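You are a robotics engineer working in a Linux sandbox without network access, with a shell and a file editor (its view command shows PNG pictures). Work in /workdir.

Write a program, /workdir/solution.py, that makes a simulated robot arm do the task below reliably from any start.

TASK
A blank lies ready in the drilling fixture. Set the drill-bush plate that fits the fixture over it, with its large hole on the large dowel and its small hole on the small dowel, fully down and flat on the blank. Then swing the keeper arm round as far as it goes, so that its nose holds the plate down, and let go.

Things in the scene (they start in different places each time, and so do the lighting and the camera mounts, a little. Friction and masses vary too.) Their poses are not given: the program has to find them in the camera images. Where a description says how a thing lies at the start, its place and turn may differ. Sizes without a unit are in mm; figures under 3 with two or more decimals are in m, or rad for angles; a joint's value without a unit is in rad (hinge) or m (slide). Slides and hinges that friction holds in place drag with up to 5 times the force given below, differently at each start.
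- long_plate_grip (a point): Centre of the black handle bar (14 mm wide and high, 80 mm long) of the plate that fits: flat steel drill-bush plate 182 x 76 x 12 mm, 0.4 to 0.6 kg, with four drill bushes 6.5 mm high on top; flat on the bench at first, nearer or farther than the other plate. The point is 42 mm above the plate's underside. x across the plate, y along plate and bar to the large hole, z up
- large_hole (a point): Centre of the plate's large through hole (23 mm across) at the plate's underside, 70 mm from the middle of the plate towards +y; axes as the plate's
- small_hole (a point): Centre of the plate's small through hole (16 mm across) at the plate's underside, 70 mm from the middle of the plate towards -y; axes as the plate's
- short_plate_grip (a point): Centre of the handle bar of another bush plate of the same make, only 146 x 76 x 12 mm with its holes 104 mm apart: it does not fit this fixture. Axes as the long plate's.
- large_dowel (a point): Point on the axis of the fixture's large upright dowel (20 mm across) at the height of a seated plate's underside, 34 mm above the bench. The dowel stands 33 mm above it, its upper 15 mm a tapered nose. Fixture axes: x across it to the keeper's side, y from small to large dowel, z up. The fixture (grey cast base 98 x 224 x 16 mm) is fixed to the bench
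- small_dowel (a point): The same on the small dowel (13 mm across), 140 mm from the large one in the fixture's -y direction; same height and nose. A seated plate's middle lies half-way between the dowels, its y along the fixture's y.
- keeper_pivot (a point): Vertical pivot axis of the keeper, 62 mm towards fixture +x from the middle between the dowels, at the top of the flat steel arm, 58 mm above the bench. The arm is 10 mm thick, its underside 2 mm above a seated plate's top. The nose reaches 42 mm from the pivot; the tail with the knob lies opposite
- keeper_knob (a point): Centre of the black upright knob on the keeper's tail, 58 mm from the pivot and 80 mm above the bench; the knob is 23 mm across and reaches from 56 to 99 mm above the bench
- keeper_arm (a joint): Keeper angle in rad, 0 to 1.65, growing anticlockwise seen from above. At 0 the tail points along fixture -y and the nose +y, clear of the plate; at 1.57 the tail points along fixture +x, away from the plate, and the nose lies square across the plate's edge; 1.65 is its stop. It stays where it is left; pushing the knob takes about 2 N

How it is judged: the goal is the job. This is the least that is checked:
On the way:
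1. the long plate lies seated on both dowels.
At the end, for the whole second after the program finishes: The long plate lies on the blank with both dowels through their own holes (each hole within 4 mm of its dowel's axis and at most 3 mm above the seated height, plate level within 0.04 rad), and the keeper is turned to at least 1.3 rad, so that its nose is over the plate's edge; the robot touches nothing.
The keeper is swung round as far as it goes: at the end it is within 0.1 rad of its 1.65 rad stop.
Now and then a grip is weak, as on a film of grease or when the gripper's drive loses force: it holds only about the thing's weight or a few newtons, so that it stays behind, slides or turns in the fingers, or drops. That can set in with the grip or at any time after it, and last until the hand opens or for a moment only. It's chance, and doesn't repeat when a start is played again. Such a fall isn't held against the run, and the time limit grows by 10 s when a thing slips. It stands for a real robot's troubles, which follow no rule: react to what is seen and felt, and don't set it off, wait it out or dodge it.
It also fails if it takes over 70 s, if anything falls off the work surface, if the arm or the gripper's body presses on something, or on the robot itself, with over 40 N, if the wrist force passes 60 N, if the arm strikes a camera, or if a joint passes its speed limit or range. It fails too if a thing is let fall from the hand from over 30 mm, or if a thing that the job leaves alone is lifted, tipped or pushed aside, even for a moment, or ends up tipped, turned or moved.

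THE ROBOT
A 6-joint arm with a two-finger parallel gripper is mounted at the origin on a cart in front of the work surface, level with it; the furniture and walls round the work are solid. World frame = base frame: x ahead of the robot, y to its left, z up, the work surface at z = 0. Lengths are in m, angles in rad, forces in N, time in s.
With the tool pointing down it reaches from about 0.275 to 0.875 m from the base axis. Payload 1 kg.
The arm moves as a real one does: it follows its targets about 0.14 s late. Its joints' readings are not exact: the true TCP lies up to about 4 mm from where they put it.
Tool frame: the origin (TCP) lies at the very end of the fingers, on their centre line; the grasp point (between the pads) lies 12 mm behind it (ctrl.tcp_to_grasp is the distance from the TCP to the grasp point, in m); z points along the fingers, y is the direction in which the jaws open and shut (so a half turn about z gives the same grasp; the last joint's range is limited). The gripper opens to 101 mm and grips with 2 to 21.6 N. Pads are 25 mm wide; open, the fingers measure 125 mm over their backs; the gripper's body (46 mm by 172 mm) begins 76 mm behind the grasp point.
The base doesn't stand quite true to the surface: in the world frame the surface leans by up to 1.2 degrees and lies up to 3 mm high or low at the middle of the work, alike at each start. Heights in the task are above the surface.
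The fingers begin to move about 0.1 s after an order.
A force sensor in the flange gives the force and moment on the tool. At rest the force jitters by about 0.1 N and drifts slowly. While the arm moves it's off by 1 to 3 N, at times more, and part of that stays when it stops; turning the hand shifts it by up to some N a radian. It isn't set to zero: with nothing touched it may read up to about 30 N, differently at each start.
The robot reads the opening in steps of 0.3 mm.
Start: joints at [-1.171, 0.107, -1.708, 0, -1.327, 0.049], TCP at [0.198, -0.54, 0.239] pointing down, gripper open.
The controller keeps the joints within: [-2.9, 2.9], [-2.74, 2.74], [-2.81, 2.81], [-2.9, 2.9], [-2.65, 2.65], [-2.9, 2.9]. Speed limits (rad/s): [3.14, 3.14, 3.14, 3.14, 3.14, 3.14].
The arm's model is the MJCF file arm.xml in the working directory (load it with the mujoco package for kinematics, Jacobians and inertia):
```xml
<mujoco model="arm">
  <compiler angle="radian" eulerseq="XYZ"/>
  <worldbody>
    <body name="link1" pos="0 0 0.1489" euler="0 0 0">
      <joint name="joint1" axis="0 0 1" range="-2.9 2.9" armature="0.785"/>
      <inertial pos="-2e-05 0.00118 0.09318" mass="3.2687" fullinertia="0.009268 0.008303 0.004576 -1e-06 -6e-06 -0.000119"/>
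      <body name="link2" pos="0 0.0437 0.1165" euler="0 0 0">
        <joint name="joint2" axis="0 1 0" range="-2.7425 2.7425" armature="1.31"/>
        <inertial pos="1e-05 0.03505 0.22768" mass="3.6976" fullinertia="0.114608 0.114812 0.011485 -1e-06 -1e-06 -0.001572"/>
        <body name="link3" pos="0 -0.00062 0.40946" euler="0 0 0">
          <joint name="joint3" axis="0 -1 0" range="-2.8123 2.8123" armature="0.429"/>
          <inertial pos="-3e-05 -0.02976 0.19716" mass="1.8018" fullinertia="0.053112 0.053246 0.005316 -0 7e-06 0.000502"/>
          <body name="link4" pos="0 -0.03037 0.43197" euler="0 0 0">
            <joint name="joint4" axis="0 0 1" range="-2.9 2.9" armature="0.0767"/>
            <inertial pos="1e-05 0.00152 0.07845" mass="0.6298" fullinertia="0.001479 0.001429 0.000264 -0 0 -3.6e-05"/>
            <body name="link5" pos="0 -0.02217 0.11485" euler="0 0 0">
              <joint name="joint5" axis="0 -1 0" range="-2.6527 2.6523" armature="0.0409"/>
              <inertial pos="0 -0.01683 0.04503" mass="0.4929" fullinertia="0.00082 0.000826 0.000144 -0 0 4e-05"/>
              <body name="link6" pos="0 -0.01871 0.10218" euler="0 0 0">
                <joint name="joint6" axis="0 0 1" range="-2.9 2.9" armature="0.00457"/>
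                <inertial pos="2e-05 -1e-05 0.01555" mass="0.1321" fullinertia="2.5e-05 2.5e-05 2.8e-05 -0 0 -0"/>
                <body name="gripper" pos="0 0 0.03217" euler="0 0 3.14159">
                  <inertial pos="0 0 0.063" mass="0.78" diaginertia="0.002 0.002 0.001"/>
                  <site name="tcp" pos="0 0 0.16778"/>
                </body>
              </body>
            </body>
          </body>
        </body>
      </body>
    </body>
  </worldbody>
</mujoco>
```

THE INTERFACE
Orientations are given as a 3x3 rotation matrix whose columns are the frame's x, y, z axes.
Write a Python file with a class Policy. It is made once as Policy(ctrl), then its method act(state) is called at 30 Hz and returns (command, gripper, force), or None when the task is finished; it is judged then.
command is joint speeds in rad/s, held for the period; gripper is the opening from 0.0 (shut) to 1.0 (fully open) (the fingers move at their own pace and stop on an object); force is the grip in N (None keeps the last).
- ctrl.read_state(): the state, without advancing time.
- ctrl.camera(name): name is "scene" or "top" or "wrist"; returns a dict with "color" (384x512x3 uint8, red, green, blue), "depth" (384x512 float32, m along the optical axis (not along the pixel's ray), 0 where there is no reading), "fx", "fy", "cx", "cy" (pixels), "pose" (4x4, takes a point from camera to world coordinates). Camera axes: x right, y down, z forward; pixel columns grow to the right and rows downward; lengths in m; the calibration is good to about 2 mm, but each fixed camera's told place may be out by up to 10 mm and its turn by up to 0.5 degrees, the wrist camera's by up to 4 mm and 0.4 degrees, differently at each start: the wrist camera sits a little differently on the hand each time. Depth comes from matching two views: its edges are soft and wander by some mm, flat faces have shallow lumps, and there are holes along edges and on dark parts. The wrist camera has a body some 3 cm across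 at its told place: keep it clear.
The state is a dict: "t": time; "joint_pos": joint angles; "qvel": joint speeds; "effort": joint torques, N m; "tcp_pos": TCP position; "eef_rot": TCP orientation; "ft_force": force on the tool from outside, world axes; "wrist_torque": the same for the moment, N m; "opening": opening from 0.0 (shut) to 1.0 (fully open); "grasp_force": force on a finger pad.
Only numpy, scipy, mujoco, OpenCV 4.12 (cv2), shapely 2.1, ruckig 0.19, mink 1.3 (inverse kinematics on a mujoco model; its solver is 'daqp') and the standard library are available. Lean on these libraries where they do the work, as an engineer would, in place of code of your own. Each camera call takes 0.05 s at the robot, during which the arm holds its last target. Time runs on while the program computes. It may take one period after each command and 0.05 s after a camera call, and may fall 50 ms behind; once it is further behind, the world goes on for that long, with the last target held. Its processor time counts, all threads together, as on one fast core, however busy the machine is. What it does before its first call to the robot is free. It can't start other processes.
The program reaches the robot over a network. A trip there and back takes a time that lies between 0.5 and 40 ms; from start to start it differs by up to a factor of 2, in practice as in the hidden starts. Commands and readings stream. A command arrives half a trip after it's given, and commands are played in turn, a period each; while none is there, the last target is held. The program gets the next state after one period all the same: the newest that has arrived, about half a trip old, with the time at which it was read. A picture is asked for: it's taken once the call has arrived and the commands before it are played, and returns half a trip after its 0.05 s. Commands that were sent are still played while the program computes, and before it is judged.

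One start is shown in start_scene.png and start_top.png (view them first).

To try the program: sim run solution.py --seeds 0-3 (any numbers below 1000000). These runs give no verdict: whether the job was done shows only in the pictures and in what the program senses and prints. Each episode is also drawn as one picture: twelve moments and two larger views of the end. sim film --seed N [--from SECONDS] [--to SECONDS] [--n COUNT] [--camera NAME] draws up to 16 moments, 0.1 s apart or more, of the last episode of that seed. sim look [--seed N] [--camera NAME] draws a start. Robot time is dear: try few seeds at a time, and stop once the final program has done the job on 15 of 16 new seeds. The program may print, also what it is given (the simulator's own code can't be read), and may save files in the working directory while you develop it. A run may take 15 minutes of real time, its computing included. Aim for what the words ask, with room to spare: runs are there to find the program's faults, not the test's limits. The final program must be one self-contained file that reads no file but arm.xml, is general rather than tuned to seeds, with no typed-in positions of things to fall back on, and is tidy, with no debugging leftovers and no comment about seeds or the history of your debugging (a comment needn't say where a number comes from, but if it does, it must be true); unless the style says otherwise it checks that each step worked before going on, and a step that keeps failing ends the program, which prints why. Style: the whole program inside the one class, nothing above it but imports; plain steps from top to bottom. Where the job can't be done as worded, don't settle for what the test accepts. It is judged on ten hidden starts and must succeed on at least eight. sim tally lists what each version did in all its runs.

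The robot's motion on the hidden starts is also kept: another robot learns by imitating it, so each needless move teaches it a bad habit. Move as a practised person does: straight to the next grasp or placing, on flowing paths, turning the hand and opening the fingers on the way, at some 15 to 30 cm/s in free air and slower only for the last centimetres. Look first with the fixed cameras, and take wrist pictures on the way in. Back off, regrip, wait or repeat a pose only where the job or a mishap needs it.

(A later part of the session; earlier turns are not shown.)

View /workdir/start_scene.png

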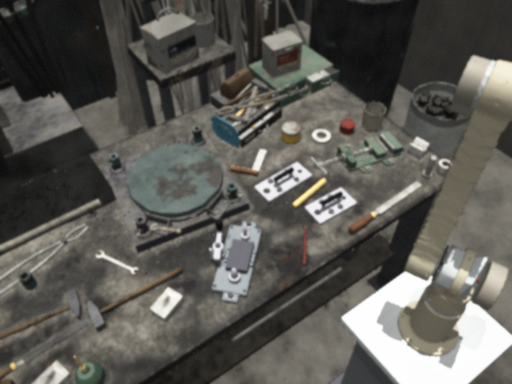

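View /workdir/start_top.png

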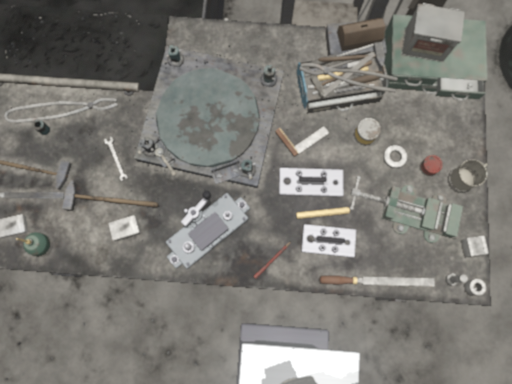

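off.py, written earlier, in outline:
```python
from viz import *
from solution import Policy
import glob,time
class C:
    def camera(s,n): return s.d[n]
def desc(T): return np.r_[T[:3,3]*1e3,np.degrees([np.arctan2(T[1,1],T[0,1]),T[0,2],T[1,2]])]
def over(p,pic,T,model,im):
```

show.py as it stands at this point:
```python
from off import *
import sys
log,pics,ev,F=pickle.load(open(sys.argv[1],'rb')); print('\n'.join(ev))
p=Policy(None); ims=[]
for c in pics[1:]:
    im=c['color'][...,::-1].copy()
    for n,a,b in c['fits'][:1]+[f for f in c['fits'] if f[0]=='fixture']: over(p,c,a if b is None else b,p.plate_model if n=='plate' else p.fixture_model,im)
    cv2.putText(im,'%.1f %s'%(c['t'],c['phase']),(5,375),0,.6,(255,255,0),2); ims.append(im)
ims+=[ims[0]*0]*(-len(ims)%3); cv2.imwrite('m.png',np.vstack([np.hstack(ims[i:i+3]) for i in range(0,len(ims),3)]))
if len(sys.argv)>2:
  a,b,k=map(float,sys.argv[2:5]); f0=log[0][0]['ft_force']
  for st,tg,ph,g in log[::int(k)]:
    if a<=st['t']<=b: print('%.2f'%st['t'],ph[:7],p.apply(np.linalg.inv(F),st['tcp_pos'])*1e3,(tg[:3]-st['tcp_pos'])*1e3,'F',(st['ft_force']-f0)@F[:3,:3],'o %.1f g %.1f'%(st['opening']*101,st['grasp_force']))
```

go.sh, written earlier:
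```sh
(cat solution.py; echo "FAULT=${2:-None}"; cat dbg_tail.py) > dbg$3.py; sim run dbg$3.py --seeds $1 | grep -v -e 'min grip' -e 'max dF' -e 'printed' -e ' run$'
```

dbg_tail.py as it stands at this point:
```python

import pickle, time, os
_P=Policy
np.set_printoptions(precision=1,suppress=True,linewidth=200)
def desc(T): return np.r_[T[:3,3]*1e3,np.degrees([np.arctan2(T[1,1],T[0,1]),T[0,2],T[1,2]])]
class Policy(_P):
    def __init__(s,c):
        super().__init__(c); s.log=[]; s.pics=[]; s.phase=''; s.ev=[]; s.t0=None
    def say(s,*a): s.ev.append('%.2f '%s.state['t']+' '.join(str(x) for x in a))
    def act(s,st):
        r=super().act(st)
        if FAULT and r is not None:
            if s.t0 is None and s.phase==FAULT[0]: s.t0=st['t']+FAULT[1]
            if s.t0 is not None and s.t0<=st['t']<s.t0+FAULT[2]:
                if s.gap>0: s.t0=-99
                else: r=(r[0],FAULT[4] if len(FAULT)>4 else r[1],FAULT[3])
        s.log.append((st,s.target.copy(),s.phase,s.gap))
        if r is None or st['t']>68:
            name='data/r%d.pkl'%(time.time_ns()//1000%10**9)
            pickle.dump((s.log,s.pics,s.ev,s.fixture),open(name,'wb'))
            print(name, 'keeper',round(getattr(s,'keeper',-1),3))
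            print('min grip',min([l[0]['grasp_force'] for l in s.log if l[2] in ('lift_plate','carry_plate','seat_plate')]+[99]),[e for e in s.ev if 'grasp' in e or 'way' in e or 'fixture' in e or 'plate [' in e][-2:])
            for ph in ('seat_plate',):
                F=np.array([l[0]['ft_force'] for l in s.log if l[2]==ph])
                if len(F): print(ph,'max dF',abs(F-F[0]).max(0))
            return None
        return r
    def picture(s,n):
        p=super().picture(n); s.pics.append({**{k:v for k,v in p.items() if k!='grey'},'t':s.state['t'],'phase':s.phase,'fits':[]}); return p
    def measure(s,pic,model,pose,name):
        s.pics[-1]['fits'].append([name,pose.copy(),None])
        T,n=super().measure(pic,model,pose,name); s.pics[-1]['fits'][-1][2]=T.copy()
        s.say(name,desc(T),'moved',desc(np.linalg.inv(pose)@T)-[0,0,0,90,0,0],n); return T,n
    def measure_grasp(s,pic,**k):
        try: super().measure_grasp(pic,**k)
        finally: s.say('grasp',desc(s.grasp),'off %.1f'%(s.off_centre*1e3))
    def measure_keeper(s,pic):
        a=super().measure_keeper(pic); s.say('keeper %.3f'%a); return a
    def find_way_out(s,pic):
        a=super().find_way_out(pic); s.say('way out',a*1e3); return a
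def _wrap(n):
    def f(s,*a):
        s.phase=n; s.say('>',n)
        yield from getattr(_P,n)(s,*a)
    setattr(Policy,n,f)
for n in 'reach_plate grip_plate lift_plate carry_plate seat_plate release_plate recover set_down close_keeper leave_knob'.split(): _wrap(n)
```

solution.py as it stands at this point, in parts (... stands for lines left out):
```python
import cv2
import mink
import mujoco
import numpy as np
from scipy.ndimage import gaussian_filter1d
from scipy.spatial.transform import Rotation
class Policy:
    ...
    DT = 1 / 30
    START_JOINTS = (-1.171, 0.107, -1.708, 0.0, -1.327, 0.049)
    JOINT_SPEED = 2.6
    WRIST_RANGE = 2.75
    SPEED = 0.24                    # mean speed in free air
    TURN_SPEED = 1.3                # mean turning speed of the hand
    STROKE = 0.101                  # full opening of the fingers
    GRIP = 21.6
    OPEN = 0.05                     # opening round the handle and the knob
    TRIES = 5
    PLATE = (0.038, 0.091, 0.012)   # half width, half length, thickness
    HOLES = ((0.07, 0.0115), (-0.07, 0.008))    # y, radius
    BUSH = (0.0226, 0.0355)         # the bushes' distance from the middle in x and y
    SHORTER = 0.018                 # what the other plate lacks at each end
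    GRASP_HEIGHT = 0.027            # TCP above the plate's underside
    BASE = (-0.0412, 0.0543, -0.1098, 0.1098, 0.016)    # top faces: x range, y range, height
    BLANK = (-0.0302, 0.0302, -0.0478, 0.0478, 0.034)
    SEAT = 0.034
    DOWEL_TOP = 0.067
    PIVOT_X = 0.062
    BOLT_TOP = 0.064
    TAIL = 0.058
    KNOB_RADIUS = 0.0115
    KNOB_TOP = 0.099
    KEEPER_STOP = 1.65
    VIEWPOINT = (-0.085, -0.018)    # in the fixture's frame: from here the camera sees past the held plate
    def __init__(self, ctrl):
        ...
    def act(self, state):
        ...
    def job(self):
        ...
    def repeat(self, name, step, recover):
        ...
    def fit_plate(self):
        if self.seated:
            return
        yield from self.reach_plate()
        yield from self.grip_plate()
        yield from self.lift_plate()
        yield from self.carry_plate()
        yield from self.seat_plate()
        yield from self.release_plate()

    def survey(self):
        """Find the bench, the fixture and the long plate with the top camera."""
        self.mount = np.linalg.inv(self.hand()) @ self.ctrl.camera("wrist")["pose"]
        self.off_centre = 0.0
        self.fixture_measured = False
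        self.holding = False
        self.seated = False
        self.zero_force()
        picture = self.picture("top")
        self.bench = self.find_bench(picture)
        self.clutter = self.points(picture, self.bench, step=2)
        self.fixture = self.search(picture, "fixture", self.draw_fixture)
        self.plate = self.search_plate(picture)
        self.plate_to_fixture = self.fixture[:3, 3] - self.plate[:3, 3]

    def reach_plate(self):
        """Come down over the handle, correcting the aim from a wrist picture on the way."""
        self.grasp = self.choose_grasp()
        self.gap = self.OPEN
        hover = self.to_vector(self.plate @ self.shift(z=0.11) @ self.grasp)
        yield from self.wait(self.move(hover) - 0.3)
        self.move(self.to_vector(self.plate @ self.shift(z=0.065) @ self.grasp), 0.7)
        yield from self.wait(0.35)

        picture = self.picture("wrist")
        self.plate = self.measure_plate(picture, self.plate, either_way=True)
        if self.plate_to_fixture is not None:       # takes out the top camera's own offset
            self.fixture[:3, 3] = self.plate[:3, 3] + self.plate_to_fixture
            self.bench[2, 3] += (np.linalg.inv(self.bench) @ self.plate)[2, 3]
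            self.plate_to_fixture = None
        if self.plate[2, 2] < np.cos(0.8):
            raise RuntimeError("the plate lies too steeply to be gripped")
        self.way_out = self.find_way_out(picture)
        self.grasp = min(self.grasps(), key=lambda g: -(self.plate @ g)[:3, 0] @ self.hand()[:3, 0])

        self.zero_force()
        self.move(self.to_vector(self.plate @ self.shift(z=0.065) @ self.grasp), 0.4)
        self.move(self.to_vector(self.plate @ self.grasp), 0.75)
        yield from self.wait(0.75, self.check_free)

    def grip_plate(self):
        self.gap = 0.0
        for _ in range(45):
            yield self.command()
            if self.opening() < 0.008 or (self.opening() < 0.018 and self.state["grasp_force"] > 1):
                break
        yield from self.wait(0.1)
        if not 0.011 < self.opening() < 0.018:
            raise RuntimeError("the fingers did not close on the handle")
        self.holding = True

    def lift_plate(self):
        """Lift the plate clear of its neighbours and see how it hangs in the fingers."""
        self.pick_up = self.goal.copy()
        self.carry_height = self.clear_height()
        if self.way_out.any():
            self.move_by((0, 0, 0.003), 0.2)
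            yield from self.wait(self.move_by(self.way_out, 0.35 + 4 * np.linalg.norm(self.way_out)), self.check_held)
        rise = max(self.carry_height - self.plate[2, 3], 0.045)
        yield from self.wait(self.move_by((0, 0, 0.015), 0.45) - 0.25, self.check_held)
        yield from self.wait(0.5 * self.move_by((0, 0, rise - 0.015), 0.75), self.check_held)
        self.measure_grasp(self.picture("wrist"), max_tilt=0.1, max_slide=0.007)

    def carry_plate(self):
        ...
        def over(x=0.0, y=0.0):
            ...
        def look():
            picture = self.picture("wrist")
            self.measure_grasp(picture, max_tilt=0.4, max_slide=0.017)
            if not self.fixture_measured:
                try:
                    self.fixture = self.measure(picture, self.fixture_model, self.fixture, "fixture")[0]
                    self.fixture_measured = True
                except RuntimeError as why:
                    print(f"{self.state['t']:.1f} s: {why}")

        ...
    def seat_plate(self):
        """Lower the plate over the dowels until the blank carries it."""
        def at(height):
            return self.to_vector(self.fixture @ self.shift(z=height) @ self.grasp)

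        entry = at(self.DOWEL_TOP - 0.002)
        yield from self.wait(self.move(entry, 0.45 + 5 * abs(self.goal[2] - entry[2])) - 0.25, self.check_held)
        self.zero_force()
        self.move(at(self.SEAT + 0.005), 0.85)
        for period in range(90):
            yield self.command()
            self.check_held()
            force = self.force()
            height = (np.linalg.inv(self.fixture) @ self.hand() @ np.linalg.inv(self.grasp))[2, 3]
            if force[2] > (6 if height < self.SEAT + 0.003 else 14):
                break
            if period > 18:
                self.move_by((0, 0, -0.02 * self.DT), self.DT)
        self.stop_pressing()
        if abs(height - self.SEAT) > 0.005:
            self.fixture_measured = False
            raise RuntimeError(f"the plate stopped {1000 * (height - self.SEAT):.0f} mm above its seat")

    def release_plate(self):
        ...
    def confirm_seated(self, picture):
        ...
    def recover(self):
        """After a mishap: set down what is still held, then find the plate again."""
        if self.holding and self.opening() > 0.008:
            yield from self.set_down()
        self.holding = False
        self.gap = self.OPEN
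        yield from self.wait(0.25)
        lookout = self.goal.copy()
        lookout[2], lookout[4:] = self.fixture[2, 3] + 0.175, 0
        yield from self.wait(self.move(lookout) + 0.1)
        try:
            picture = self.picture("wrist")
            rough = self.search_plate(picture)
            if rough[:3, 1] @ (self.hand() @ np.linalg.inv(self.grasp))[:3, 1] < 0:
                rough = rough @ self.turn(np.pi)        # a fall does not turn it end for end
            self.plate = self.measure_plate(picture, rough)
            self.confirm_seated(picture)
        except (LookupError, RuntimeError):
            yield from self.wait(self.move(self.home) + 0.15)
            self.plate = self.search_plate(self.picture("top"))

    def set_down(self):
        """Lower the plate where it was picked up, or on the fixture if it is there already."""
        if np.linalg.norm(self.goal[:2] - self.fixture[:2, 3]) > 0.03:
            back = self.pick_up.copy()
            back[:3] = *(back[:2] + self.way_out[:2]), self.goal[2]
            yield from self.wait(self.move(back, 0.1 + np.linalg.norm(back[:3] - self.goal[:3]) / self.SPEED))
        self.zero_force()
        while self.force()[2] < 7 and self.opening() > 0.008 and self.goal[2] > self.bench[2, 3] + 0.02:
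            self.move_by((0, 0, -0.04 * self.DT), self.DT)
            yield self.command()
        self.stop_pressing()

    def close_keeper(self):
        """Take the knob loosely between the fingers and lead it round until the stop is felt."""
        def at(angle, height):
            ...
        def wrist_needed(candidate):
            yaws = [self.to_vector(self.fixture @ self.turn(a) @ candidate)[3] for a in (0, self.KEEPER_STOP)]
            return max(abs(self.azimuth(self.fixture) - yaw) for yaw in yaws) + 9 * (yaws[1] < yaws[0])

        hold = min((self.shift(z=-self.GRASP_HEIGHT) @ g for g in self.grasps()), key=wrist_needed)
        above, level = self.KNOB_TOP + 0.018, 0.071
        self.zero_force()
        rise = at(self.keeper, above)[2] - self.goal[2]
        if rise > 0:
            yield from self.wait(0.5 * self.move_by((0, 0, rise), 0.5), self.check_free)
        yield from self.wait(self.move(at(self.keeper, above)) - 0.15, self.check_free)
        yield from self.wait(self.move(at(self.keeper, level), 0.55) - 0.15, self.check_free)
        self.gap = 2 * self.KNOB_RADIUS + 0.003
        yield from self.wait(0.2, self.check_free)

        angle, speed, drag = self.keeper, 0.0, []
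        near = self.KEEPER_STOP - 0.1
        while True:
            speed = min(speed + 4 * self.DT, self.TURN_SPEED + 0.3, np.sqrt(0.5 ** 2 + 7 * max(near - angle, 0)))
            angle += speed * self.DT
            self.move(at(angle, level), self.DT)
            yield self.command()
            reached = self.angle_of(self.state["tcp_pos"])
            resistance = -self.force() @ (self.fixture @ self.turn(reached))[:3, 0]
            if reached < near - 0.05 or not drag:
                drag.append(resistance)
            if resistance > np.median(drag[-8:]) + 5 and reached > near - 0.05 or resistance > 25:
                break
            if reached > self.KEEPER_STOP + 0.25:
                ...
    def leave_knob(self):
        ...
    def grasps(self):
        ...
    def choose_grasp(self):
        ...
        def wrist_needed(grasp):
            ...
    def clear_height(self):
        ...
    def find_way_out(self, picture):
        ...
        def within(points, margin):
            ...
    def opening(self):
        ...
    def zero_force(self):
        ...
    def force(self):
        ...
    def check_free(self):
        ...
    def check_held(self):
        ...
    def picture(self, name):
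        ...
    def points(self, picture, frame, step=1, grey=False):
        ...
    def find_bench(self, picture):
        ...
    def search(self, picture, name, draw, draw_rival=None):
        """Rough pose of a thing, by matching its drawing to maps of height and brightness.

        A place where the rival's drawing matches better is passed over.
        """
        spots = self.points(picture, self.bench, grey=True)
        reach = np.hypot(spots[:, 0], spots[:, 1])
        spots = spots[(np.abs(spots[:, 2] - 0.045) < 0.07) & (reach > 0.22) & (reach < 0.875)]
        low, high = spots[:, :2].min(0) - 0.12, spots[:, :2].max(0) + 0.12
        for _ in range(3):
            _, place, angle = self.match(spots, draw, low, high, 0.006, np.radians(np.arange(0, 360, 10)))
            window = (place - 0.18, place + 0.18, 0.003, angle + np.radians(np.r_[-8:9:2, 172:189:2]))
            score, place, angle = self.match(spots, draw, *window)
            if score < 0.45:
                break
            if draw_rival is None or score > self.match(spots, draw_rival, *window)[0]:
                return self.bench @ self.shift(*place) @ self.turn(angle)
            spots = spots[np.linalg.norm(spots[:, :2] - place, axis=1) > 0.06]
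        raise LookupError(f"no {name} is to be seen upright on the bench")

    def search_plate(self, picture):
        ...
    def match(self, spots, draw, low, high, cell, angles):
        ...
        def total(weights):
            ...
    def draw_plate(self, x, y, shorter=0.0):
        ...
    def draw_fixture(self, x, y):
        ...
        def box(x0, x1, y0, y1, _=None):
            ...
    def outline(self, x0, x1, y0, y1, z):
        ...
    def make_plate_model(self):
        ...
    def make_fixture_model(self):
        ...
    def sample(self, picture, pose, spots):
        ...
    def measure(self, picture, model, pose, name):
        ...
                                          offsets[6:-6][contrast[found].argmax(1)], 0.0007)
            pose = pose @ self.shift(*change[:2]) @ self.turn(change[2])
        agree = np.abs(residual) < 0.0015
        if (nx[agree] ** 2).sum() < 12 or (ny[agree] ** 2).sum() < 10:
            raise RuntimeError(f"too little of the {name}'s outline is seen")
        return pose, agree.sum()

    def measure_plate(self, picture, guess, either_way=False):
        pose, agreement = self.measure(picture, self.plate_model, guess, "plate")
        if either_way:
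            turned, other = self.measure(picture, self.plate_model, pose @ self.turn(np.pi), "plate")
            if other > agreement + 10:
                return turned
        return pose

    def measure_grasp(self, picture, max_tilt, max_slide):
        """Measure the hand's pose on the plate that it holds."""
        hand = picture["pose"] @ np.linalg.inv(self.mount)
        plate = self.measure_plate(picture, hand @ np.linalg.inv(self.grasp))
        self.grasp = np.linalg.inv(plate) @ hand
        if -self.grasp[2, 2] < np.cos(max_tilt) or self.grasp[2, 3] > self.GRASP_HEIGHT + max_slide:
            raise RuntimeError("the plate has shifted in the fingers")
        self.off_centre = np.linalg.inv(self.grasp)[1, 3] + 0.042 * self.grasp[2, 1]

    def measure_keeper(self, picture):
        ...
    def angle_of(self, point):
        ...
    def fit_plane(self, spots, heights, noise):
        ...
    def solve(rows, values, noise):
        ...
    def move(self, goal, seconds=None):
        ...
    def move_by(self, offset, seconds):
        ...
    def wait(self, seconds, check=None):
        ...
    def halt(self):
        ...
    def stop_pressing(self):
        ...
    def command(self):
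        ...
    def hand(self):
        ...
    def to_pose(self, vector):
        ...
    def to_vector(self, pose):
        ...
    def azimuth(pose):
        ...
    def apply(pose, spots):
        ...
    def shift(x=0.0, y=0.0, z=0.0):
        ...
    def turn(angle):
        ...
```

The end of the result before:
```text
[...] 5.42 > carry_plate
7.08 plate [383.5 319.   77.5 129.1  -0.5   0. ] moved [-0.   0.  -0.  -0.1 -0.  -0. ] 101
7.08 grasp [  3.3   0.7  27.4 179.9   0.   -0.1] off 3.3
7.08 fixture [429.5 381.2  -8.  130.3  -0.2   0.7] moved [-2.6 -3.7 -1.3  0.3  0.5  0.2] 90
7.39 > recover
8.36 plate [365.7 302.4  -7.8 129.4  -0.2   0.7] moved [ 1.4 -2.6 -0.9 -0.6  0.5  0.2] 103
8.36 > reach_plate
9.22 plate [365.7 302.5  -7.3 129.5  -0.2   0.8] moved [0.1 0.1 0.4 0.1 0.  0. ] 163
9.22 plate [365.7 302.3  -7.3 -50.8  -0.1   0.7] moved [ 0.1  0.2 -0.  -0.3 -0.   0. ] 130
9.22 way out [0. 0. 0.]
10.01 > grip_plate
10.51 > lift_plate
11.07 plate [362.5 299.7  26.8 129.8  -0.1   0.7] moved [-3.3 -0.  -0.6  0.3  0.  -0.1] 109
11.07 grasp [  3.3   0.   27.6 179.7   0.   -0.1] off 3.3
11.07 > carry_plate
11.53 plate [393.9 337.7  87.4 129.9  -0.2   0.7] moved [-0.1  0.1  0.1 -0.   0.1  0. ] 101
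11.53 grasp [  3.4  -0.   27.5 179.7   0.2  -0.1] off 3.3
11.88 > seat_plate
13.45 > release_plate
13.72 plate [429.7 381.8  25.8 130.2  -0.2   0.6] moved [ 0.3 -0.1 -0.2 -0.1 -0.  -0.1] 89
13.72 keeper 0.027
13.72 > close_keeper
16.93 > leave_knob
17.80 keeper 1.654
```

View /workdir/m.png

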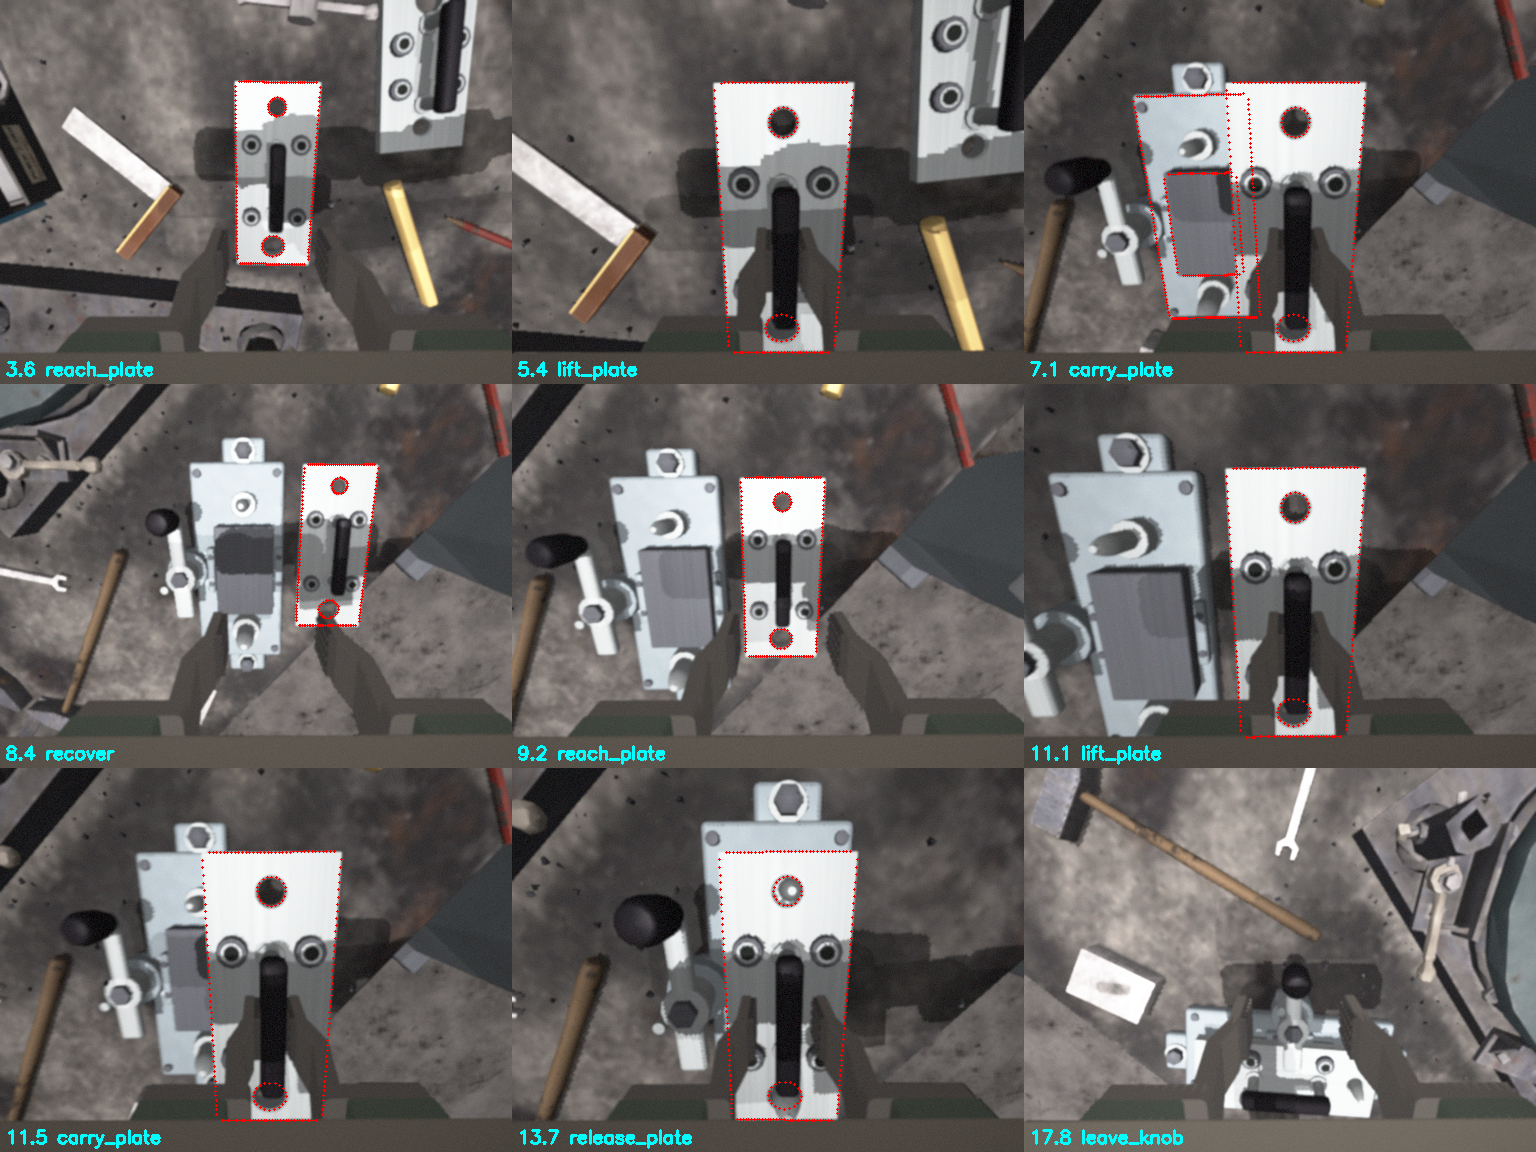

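```bash
cd /workdir; python - <<'E'
exec(open('ed.py').read())
R('''        yield from self.carry_plate()
        yield from self.seat_plate()
        yield from self.release_plate()
''','''        for _ in range(3):
            yield from self.carry_plate()
            if (yield from self.seat_plate()):
                break
            yield from self.raise_plate()
        else:
            raise RuntimeError("the plate does not go over the dowels")
        yield from self.release_plate()
''')
R('until the blank carries it."""','until it is carried; returns whether they have entered."""')
R('''        if abs(height - self.SEAT) > 0.005:
            self.fixture_measured = False
            raise RuntimeError(f"the plate stopped {1000 * (height - self.SEAT):.0f} mm above its seat")
''','''        return height < self.SEAT + 0.02

    def raise_plate(self):
        """Take the plate off the dowels' tips, so that the fixture can be measured afresh."""
        print(f"{self.state['t']:.1f} s: the plate stopped on top of the dowels")
        self.fixture_measured = False
        rise = self.carry_height + self.grasp[2, 3] - self.goal[2]
        yield from self.wait(self.move_by((0, 0, max(rise, 0.015)), 0.4), self.check_held)
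''')
B('    def set_down','        self.zero_force()','''    def set_down(self):
        """Put the plate back where it was lifted."""
        back = self.lift_off.copy()
        if np.linalg.norm(self.goal[:2] - back[:2]) > 0.02:
            back[2] = self.carry_height + self.GRASP_HEIGHT + 0.03
            yield from self.wait(0.7 * self.move_by((0, 0, back[2] - self.goal[2]), 0.5))
            yield from self.wait(self.move(back))
            back[2] = self.lift_off[2] + 0.04
            yield from self.wait(self.move(back))
''')
R('''        self.pick_up = self.goal.copy()
''','')
R('''        rise = max(self.carry_height - self.plate''','''        self.lift_off = self.goal.copy()
        rise = max(self.carry_height - self.plate''')
R('''        self.holding = True
''','''        self.holding = True
        self.lift_off = self.goal.copy()
''')
R('self.goal[2] > self.bench[2, 3] + 0.02:','self.goal[2] > self.lift_off[2] - 0.012:')
R('''            if reached < near - 0.05 or not drag:
                drag.append(resistance)
            if resistance > np.median(drag[-8:]) + 7 and reached > near - 0.05 or resistance > 25:
                break
'''.replace('+ 7','+ 5'),'''            if reached < near - 0.05:
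                drag.append(resistance)
            elif resistance > (np.median(drag[-8:]) + 5 if len(drag) > 20 else 16):
                break
            if np.linalg.norm(self.force()) > 28:
                raise RuntimeError("the keeper is blocked")
''')
W()
E
cat > basin.py <<'E'
from off import *
rng=np.random.default_rng(0); c=C(); p=Policy(c)
res={}
for f in sorted(glob.glob('data/r*.pkl')):
    log,pics,ev,F=pickle.load(open(f,'rb'))
    for pic in pics:
        pic['grey']=cv2.cvtColor(pic['color'],cv2.COLOR_RGB2GRAY).astype('f4')
        for n,a,b in pic['fits'][:1]+[x for x in pic['fits'] if x[0]=='fixture']:
            if b is None or not(pic['phase']=='reach_plate' or n=='fixture'): continue
            for d in ((8,12,16) if n=='fixture' else (15,20,25,30)):
              for k in range(6):
                an=rng.uniform(0,6.28); g=b@p.shift(d/1e3*np.cos(an),d/1e3*np.sin(an),rng.uniform(-1,1)*(.004 if n=='fixture' else .015))@p.turn(rng.uniform(-.05,.05))
                try:
                    T=p.measure(pic,p.fixture_model,g,n)[0] if n=='fixture' else p.measure_plate(pic,g)
                    e=np.linalg.inv(b)@T; r=0 if np.linalg.norm(e[:3,3])<.0015 and abs(e[0,1])<.012 else 2
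                except RuntimeError: r=1
                res.setdefault((n,d),[0,0,0])[r]+=1
print('ok/refused/wrong',res)
E
OMP_NUM_THREADS=1 python basin.py
```

```text
ok/refused/wrong {('plate', 15): [165, 0, 3], ('plate', 20): [156, 2, 10], ('plate', 25): [60, 86, 22], ('plate', 30): [3, 155, 10], ('fixture', 8): [132, 0, 0], ('fixture', 12): [132, 0, 0], ('fixture', 16): [128, 0, 4]}
```

```bash
cd /workdir; python - <<'E'
exec(open('ed.py').read())
B('    def measure_plate','    def measure_grasp','''    def measure_widely(self, picture, model, guess, name):
        """Like measure, for a rough guess: start from several places and keep the best result."""
        results = []
        for x, y in ((0, 0), (1, 1), (1, -1), (-1, 1), (-1, -1)):
            try:
                results.append(self.measure(picture, model, guess @ self.shift(0.014 * x, 0.014 * y), name))
            except RuntimeError:
                continue
        if not results:
            raise RuntimeError(f"the {name} is not where it should be")
        return max(results, key=lambda result: result[1])

    def measure_plate(self, picture, guess):
        return self.measure(picture, self.plate_model, guess, "plate")[0]

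    def locate_plate(self, picture, guess):
        """Measure the plate from a rough guess, and check by its holes which way round it lies."""
        pose, agreement = self.measure_widely(picture, self.plate_model, guess, "plate")
        turned, other = self.measure(picture, self.plate_model, pose @ self.turn(np.pi), "plate")
        return turned if other > agreement + 10 else pose

''')
R('self.measure_plate(picture, self.plate, either_way=True)','self.locate_plate(picture, self.plate)')
R('self.measure_plate(picture, rough)','self.locate_plate(picture, rough)')
R('self.measure(picture, self.fixture_model, self.fixture, "fixture")','self.measure_widely(picture, self.fixture_model, self.fixture, "fixture")')
W()
E
sed -i 's/p.measure(pic,p.fixture_model/p.measure_widely(pic,p.fixture_model/; s/p.measure_plate(pic,g)/p.locate_plate(pic,g)/; s/range(6)/range(4)/; s/(15,20,25,30)/(15,20,25,30,35)/;s/(8,12,16)/(8,16,24)/' basin.py; OMP_NUM_THREADS=1 python basin.py; sed -n 48,330p solution.py
```

```text
ok/refused/wrong {('plate', 15): [112, 0, 0], ('plate', 20): [112, 0, 0], ('plate', 25): [112, 0, 0], ('plate', 30): [112, 0, 0], ('plate', 35): [104, 7, 1], ('fixture', 8): [88, 0, 0], ('fixture', 16): [88, 0, 0], ('fixture', 24): [88, 0, 0]}
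        self.ctrl = ctrl
        self.arm = mink.Configuration(mujoco.MjModel.from_xml_path("arm.xml"))
        self.arm.update(np.array(self.START_JOINTS))
        self.tcp_task = mink.FrameTask("tcp", "site", position_cost=1.0, orientation_cost=0.3)
        self.limits = [mink.ConfigurationLimit(self.arm.model, min_distance_from_limits=0.03)]
        self.home = self.to_vector(self.arm.get_transform_frame_to_world("tcp", "site").as_matrix())
        self.target = self.home.copy()      # where the hand is told to be now
        self.goal = self.home.copy()        # where it will be when all strokes are done
        self.strokes = []
        self.gap = self.STROKE
        self.plate_model = self.make_plate_model()
        self.fixture_model = self.make_fixture_model()
        self.steps = self.job()

    def act(self, state):
        self.state = state
        return next(self.steps, None)

    # ------------------------------------------------------------------ the job

    def job(self):
        try:
            self.survey()
            yield from self.repeat("seating the plate", self.fit_plate, self.recover)
            yield from self.repeat("closing the keeper", self.close_keeper, self.leave_knob)
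            print("Done: the plate is seated and the keeper is at its stop.")
        except (LookupError, RuntimeError) as why:
            print(f"Stopped: {why}")

    def repeat(self, name, step, recover):
        for attempt in range(self.TRIES):
            try:
                if attempt:
                    yield from recover()
                yield from step()
                return
            except RuntimeError as why:
                print(f"{self.state['t']:.1f} s, {name}: {why}")
                yield from self.halt()
        raise RuntimeError(f"{name} failed {self.TRIES} times")

    def fit_plate(self):
        if self.seated:
            return
        yield from self.reach_plate()
        yield from self.grip_plate()
        yield from self.lift_plate()
        for _ in range(3):
            yield from self.carry_plate()
            if (yield from self.seat_plate()):
                break
            yield from self.raise_plate()
        else:
            raise RuntimeError("the plate does not go over the dowels")
        yield from self.release_plate()

    def survey(self):
        """Find the bench, the fixture and the long plate with the top camera."""
        self.mount = np.linalg.inv(self.hand()) @ self.ctrl.camera("wrist")["pose"]
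        self.off_centre = 0.0
        self.fixture_measured = False
        self.holding = False
        self.seated = False
        self.zero_force()
        picture = self.picture("top")
        self.bench = self.find_bench(picture)
        self.clutter = self.points(picture, self.bench, step=2)
        self.fixture = self.search(picture, "fixture", self.draw_fixture)
        self.plate = self.search_plate(picture)
        self.plate_to_fixture = self.fixture[:3, 3] - self.plate[:3, 3]

    def reach_plate(self):
        """Come down over the handle, correcting the aim from a wrist picture on the way."""
        self.grasp = self.choose_grasp()
        self.gap = self.OPEN
        hover = self.to_vector(self.plate @ self.shift(z=0.11) @ self.grasp)
        yield from self.wait(self.move(hover) - 0.3)
        self.move(self.to_vector(self.plate @ self.shift(z=0.065) @ self.grasp), 0.7)
        yield from self.wait(0.35)

        picture = self.picture("wrist")
        self.plate = self.locate_plate(picture, self.plate)
        if self.plate_to_fixture is not None:       # takes out the top camera's own offset
            self.fixture[:3, 3] = self.plate[:3, 3] + self.plate_to_fixture
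            self.bench[2, 3] += (np.linalg.inv(self.bench) @ self.plate)[2, 3]
            self.plate_to_fixture = None
        if self.plate[2, 2] < np.cos(0.8):
            raise RuntimeError("the plate lies too steeply to be gripped")
        self.way_out = self.find_way_out(picture)
        self.grasp = min(self.grasps(), key=lambda g: -(self.plate @ g)[:3, 0] @ self.hand()[:3, 0])

        self.zero_force()
        self.move(self.to_vector(self.plate @ self.shift(z=0.065) @ self.grasp), 0.4)
        self.move(self.to_vector(self.plate @ self.grasp), 0.75)
        yield from self.wait(0.75, self.check_free)

    def grip_plate(self):
        self.gap = 0.0
        for _ in range(45):
            yield self.command()
            if self.opening() < 0.008 or (self.opening() < 0.018 and self.state["grasp_force"] > 1):
                break
        yield from self.wait(0.1)
        if not 0.011 < self.opening() < 0.018:
            raise RuntimeError("the fingers did not close on the handle")
        self.holding = True
        self.lift_off = self.goal.copy()

    def lift_plate(self):
        """Lift the plate clear of its neighbours and see how it hangs in the fingers."""
        self.carry_height = self.clear_height()
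        if self.way_out.any():
            self.move_by((0, 0, 0.003), 0.2)
            yield from self.wait(self.move_by(self.way_out, 0.35 + 4 * np.linalg.norm(self.way_out)), self.check_held)
        self.lift_off = self.goal.copy()
        rise = max(self.carry_height - self.plate[2, 3], 0.045)
        yield from self.wait(self.move_by((0, 0, 0.015), 0.45) - 0.25, self.check_held)
        yield from self.wait(0.5 * self.move_by((0, 0, rise - 0.015), 0.75), self.check_held)
        self.measure_grasp(self.picture("wrist"), max_tilt=0.1, max_slide=0.007)

    def carry_plate(self):
        """Bring the plate over the dowels, passing the fixture's side to get a picture of it."""
        def over(x=0.0, y=0.0):
            height = self.carry_height - self.fixture[2, 3]
            return self.to_vector(self.fixture @ self.shift(x, y, height) @ self.grasp)

        def look():
            picture = self.picture("wrist")
            self.measure_grasp(picture, max_tilt=0.4, max_slide=0.017)
            if not self.fixture_measured:
                try:
                    self.fixture = self.measure_widely(picture, self.fixture_model, self.fixture, "fixture")[0]
                    self.fixture_measured = True
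                except RuntimeError as why:
                    print(f"{self.state['t']:.1f} s: {why}")

        if self.fixture_measured:
            yield from self.wait(self.move(over()) - 0.2, self.check_held)
        else:
            yield from self.wait(self.move(over(*self.VIEWPOINT)) - 0.3, self.check_held)
            self.move(over(), 0.9)
            yield from self.wait(0.3, self.check_held)
        look()
        if not self.fixture_measured:
            yield from self.wait(self.move(over(self.VIEWPOINT[0] - 0.025)) + 0.3, self.check_held)
            look()
            if not self.fixture_measured:
                raise RuntimeError("the fixture could not be measured")
            yield from self.wait(self.move(over(), 0.8) - 0.5, self.check_held)
        yield from self.wait(self.move(over(), 0.55) - 0.25, self.check_held)

    def seat_plate(self):
        """Lower the plate over the dowels until it is carried; returns whether they have entered."""
        def at(height):
            return self.to_vector(self.fixture @ self.shift(z=height) @ self.grasp)

        entry = at(self.DOWEL_TOP - 0.002)
        yield from self.wait(self.move(entry, 0.45 + 5 * abs(self.goal[2] - entry[2])) - 0.25, self.check_held)
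        self.zero_force()
        self.move(at(self.SEAT + 0.005), 0.85)
        for period in range(90):
            yield self.command()
            self.check_held()
            force = self.force()
            height = (np.linalg.inv(self.fixture) @ self.hand() @ np.linalg.inv(self.grasp))[2, 3]
            if force[2] > (6 if height < self.SEAT + 0.003 else 14):
                break
            if period > 18:
                self.move_by((0, 0, -0.02 * self.DT), self.DT)
        self.stop_pressing()
        return height < self.SEAT + 0.02

    def raise_plate(self):
        """Take the plate off the dowels' tips, so that the fixture can be measured afresh."""
        print(f"{self.state['t']:.1f} s: the plate stopped on top of the dowels")
        self.fixture_measured = False
        rise = self.carry_height + self.grasp[2, 3] - self.goal[2]
        yield from self.wait(self.move_by((0, 0, max(rise, 0.015)), 0.4), self.check_held)

    def release_plate(self):
        """Let go and check that the plate lies on its seat."""
        self.gap = self.OPEN
        self.holding = False
        yield from self.wait(0.27)
        picture = self.picture("wrist")
        self.plate = self.measure_plate(picture, self.fixture @ self.shift(z=self.SEAT))
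        if not self.confirm_seated(picture):
            self.fixture_measured = False
            raise RuntimeError("the plate does not lie flat on its seat")

    def confirm_seated(self, picture):
        """Whether the plate, as last measured, lies on its seat; if so, note the keeper's angle."""
        error = np.linalg.inv(self.fixture @ self.shift(z=self.SEAT)) @ self.plate
        holes = np.array([error[:3, 3] + y * (error[:3, 1] - (0, 1, 0)) for y, _ in self.HOLES])
        if np.abs(holes[:, :2]).max() < 0.005 and np.abs(holes[:, 2]).max() < 0.003 and error[2, 2] > np.cos(0.035):
            self.keeper = self.measure_keeper(picture)
            self.seated = True
        return self.seated

    def recover(self):
        """After a mishap: set down what is still held, then find the plate again."""
        if self.holding and self.opening() > 0.008:
            yield from self.set_down()
        self.holding = False
        self.gap = self.OPEN
        yield from self.wait(0.25)
        lookout = self.goal.copy()
        lookout[2], lookout[4:] = self.fixture[2, 3] + 0.175, 0
        yield from self.wait(self.move(lookout) + 0.1)
        try:
            picture = self.picture("wrist")
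            rough = self.search_plate(picture)
            if rough[:3, 1] @ (self.hand() @ np.linalg.inv(self.grasp))[:3, 1] < 0:
                rough = rough @ self.turn(np.pi)        # a fall does not turn it end for end
            self.plate = self.locate_plate(picture, rough)
            self.confirm_seated(picture)
        except (LookupError, RuntimeError):
            yield from self.wait(self.move(self.home) + 0.15)
            self.plate = self.search_plate(self.picture("top"))

    def set_down(self):
        """Put the plate back where it was lifted."""
        back = self.lift_off.copy()
        if np.linalg.norm(self.goal[:2] - back[:2]) > 0.02:
            back[2] = self.carry_height + self.GRASP_HEIGHT + 0.03
            yield from self.wait(0.7 * self.move_by((0, 0, back[2] - self.goal[2]), 0.5))
            yield from self.wait(self.move(back))
            back[2] = self.lift_off[2] + 0.04
            yield from self.wait(self.move(back))
        self.zero_force()
        while self.force()[2] < 7 and self.opening() > 0.008 and self.goal[2] > self.lift_off[2] - 0.012:
            self.move_by((0, 0, -0.04 * self.DT), self.DT)
            yield self.command()
        self.stop_pressing()

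    def close_keeper(self):
        """Take the knob loosely between the fingers and lead it round until the stop is felt."""
        def at(angle, height):
            tail = self.fixture @ self.shift(x=self.PIVOT_X) @ self.turn(angle) @ self.shift(y=-self.TAIL)
            return self.to_vector(tail @ self.shift(z=height) @ hold @ self.shift(y=-self.off_centre))

        def wrist_needed(candidate):
            yaws = [self.to_vector(self.fixture @ self.turn(a) @ candidate)[3] for a in (0, self.KEEPER_STOP)]
            return max(abs(self.azimuth(self.fixture) - yaw) for yaw in yaws) + 9 * (yaws[1] < yaws[0])

        hold = min((self.shift(z=-self.GRASP_HEIGHT) @ g for g in self.grasps()), key=wrist_needed)
        above, level = self.KNOB_TOP + 0.018, 0.071
        self.zero_force()
        rise = at(self.keeper, above)[2] - self.goal[2]
        if rise > 0:
            yield from self.wait(0.5 * self.move_by((0, 0, rise), 0.5), self.check_free)
        yield from self.wait(self.move(at(self.keeper, above)) - 0.15, self.check_free)
        yield from self.wait(self.move(at(self.keeper, level), 0.55) - 0.15, self.check_free)
        self.gap = 2 * self.KNOB_RADIUS + 0.003
        yield from self.wait(0.2, self.check_free)

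        angle, speed, drag = self.keeper, 0.0, []
        near = self.KEEPER_STOP - 0.1
        while True:
            speed = min(speed + 4 * self.DT, self.TURN_SPEED + 0.3, np.sqrt(0.5 ** 2 + 7 * max(near - angle, 0)))
            angle += speed * self.DT
            self.move(at(angle, level), self.DT)
            yield self.command()
            reached = self.angle_of(self.state["tcp_pos"])
            resistance = -self.force() @ (self.fixture @ self.turn(reached))[:3, 0]
            if reached < near - 0.05:
                drag.append(resistance)
            elif resistance > (np.median(drag[-8:]) + 5 if len(drag) > 20 else 16):
                break
            if np.linalg.norm(self.force()) > 28:
                raise RuntimeError("the keeper is blocked")
            if reached > self.KEEPER_STOP + 0.25:
                raise RuntimeError("no stop was felt")
        self.move(at(reached - 0.02, level), 0.15)
        yield from self.leave_knob()
        if self.keeper < self.KEEPER_STOP - 0.07:
            raise RuntimeError(f"the keeper stands at {self.keeper:.2f} rad")

    def leave_knob(self):
        self.gap = self.OPEN
        yield from self.wait(0.2)
        rise = self.fixture[2, 3] + self.KNOB_TOP + 0.035 - self.goal[2]
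        yield from self.wait(self.move_by((0, 0, rise), 0.55) + 0.1)
```

```bash
cd /workdir; python - <<'E'
exec(open('ed.py').read())
R('''        yield from self.wait(self.move(hover) - 0.3)
''','''        self.zero_force()
        yield from self.wait(self.move(hover) - 0.3, self.check_free)
''')
R('''0.7)
        yield from self.wait(0.35)
''','''0.7)
        yield from self.wait(0.35, self.check_free)
''')
W()
d=open('dbg_tail.py').read()
d=d.replace("    def measure_keeper(","""    def measure_widely(s,pic,m,g,name):
        s.quiet=1; T,n=super().measure_widely(pic,m,g,name); s.quiet=0
        s.pics[-1]['fits']=[f for f in s.pics[-1]['fits'] if f[0]!=name]+[[name,g,T]]; s.say(name,desc(T),'moved',desc(np.linalg.inv(g)@T)-[0,0,0,90,0,0],n)
        if FAULT and FAULT[0]=='bias' and name=='fixture' and s.t0 is None: s.t0=-99; T=T@s.shift(*FAULT[1])
        return T,n
    quiet=0
    def measure_keeper(""",1).replace("        s.say(name,desc(T),'moved',desc(np.linalg.inv(pose)","        s.quiet or s.say(name,desc(T),'moved',desc(np.linalg.inv(pose)").replace("s.t0<=st['t']<s.t0+FAULT[2]","0<s.t0<=st['t']<s.t0+FAULT[2]")
open('dbg_tail.py','w').write(d)
E
sh go.sh 105 "('carry_plate',1.85,9,2)"; sh go.sh 1 "('carry_plate',0.45,9,2)"; sh go.sh 106 "('lift_plate',0.3,0.13,2)";  sh go.sh 107 "('bias',(.008,.003))"; sh go.sh 104 "('bias',(-.003,.002))"
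```

```text
seed 105: ran (14.06 s, 0.67 s of it while the program computed)
  peaks (forces smoothed over 0.04 s; joint_speed as a share of its limit): {'wrist_N': 10.92, 'joint_speed': 0.48}
    7.7 s, seating the plate: the plate slipped out of the fingers
    Done: the plate is seated and the keeper is at its stop.
    data/r950159545.pkl keeper 1.641
seed 105 drawn, picture: /workdir/pics/film_33_105.png
seed 1: ran (67.79 s, 1.41 s of it while the program computed)
  peaks (forces smoothed over 0.04 s; joint_speed as a share of its limit): {'wrist_N': 7.98, 'joint_speed': 0.29}
    6.5 s, seating the plate: the plate slipped out of the fingers
    13.0 s: the plate stopped on top of the dowels
    15.9 s: the plate stopped on top of the dowels
    18.8 s: the plate stopped on top of the dowels
    19.2 s, seating the plate: the plate does not go over the dowels
    28.8 s: the plate stopped on top of the dowels
    31.6 s: the plate stopped on top of the dowels
    34.5 s: the plate stopped on top of the dowels
    34.9 s, seating the plate: the plate does not go over the dowels
    44.5 s: the plate stopped on top of the dowels
    47.4 s: the plate stopped on top of the dowels
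    50.3 s: the plate stopped on top of the dowels
    50.7 s, seating the plate: the plate does not go over the dowels
    60.3 s: the plate stopped on top of the dowels
    63.2 s: the plate stopped on top of the dowels
    66.1 s: the plate stopped on top of the dowels
    66.5 s, seating the plate: the plate does not go over the dowels
    Stopped: seating the plate failed 5 times
    data/r43493986.pkl keeper -1
seed 1 drawn, picture: /workdir/pics/film_34_1.png
seed 106: ran (69.32 s, 1.2 s of it while the program computed)
  peaks (forces smoothed over 0.04 s; joint_speed as a share of its limit): {'wrist_N': 7.71, 'joint_speed': 0.31}
    4.7 s, seating the plate: the plate has shifted in the fingers
    12.7 s: the plate stopped on top of the dowels
    15.6 s: the plate stopped on top of the dowels
    18.4 s: the plate stopped on top of the dowels
    18.8 s, seating the plate: the plate does not go over the dowels
    29.4 s: the plate stopped on top of the dowels
    32.2 s: the plate stopped on top of the dowels
    35.1 s: the plate stopped on top of the dowels
    35.5 s, seating the plate: the plate does not go over the dowels
    46.0 s: the plate stopped on top of the dowels
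    48.9 s: the plate stopped on top of the dowels
    51.8 s: the plate stopped on top of the dowels
    52.2 s, seating the plate: the plate does not go over the dowels
    62.8 s: the plate stopped on top of the dowels
    65.7 s: the plate stopped on top of the dowels
    data/r137125757.pkl keeper -1
seed 106 drawn, picture: /workdir/pics/film_35_106.png
seed 107: ran (69.32 s, 1.38 s of it while the program computed)
  peaks (forces smoothed over 0.04 s; joint_speed as a share of its limit): {'wrist_N': 10.15, 'joint_speed': 0.26}
    8.0 s: the plate stopped on top of the dowels
    10.8 s: the plate stopped on top of the dowels
    13.7 s: the plate stopped on top of the dowels
    14.1 s, seating the plate: the plate does not go over the dowels
    24.2 s: the plate stopped on top of the dowels
    27.1 s: the plate stopped on top of the dowels
    30.0 s: the plate stopped on top of the dowels
    30.4 s, seating the plate: the plate does not go over the dowels
    40.5 s: the plate stopped on top of the dowels
    43.4 s: the plate stopped on top of the dowels
    46.3 s: the plate stopped on top of the dowels
    46.7 s, seating the plate: the plate does not go over the dowels
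    56.9 s: the plate stopped on top of the dowels
    59.9 s: the plate stopped on top of the dowels
    62.9 s: the plate stopped on top of the dowels
    63.3 s, seating the plate: the plate does not go over the dowels
    data/r227032430.pkl keeper -1
seed 107 drawn, picture: /workdir/pics/film_36_107.png
seed 104: ran (69.33 s, 1.23 s of it while the program computed)
  peaks (forces smoothed over 0.04 s; joint_speed as a share of its limit): {'wrist_N': 10.28, 'joint_speed': 0.33}
    4.6 s, seating the plate: the plate slipped out of the fingers
    11.7 s: the plate stopped on top of the dowels
    14.5 s: the plate stopped on top of the dowels
    17.2 s: the plate stopped on top of the dowels
    17.6 s, seating the plate: the plate does not go over the dowels
    28.5 s: the plate stopped on top of the dowels
    31.4 s: the plate stopped on top of the dowels
    34.1 s: the plate stopped on top of the dowels
    34.5 s, seating the plate: the plate does not go over the dowels
    45.2 s: the plate stopped on top of the dowels
    48.1 s: the plate stopped on top of the dowels
    50.9 s: the plate stopped on top of the dowels
    51.3 s, seating the plate: the plate does not go over the dowels
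    62.3 s: the plate stopped on top of the dowels
    65.1 s: the plate stopped on top of the dowels
    68.0 s: the plate stopped on top of the dowels
    data/r320480444.pkl keeper -1
seed 104 drawn, picture: /workdir/pics/film_37_104.png
```

```bash
cd /workdir; python show.py data/r43493986.pkl 12.7 13.1 3 | grep ' F '; sed -i 's/        yield from getattr(_P,n)/        return (yield from getattr(_P,n)/; s/getattr(_P,n)(s,\*a)$/getattr(_P,n)(s,*a))/' dbg_tail.py; grep -n getattr.\_P dbg_tail.py
sh go.sh 106 "('lift_plate',0.3,0.13,2)"
```

```text
12.71 seat_pl [-2.6 -0.4 64.5] [-0.1 -0.1 -4. ] F [ 1.6 -0.1 -3.5] o 13.9 g 21.6
12.81 seat_pl [-2.8 -0.3 62. ] [ 0.   0.  -3.4] F [ 1.7  0.4 -4.2] o 13.9 g 21.6
12.91 seat_pl [-2.1 -0.4 61. ] [-0.6 -0.4 -4.4] F [ 1.9  0.2 -1.3] o 13.9 g 21.6
13.01 seat_pl [-2.  -0.5 61. ] [-0.7 -0.4 -3.3] F [-1.   1.   3.2] o 13.9 g 21.6
50:        return (yield from getattr(_P,n)(s,*a))
seed 106: ran (18.74 s, 0.66 s of it while the program computed)
  peaks (forces smoothed over 0.04 s; joint_speed as a share of its limit): {'wrist_N': 13.72, 'joint_speed': 0.48}
    4.8 s, seating the plate: the plate has shifted in the fingers
    Done: the plate is seated and the keeper is at its stop.
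    data/r366671944.pkl keeper 1.648
seed 106 drawn, picture: /workdir/pics/film_38_106.png
```

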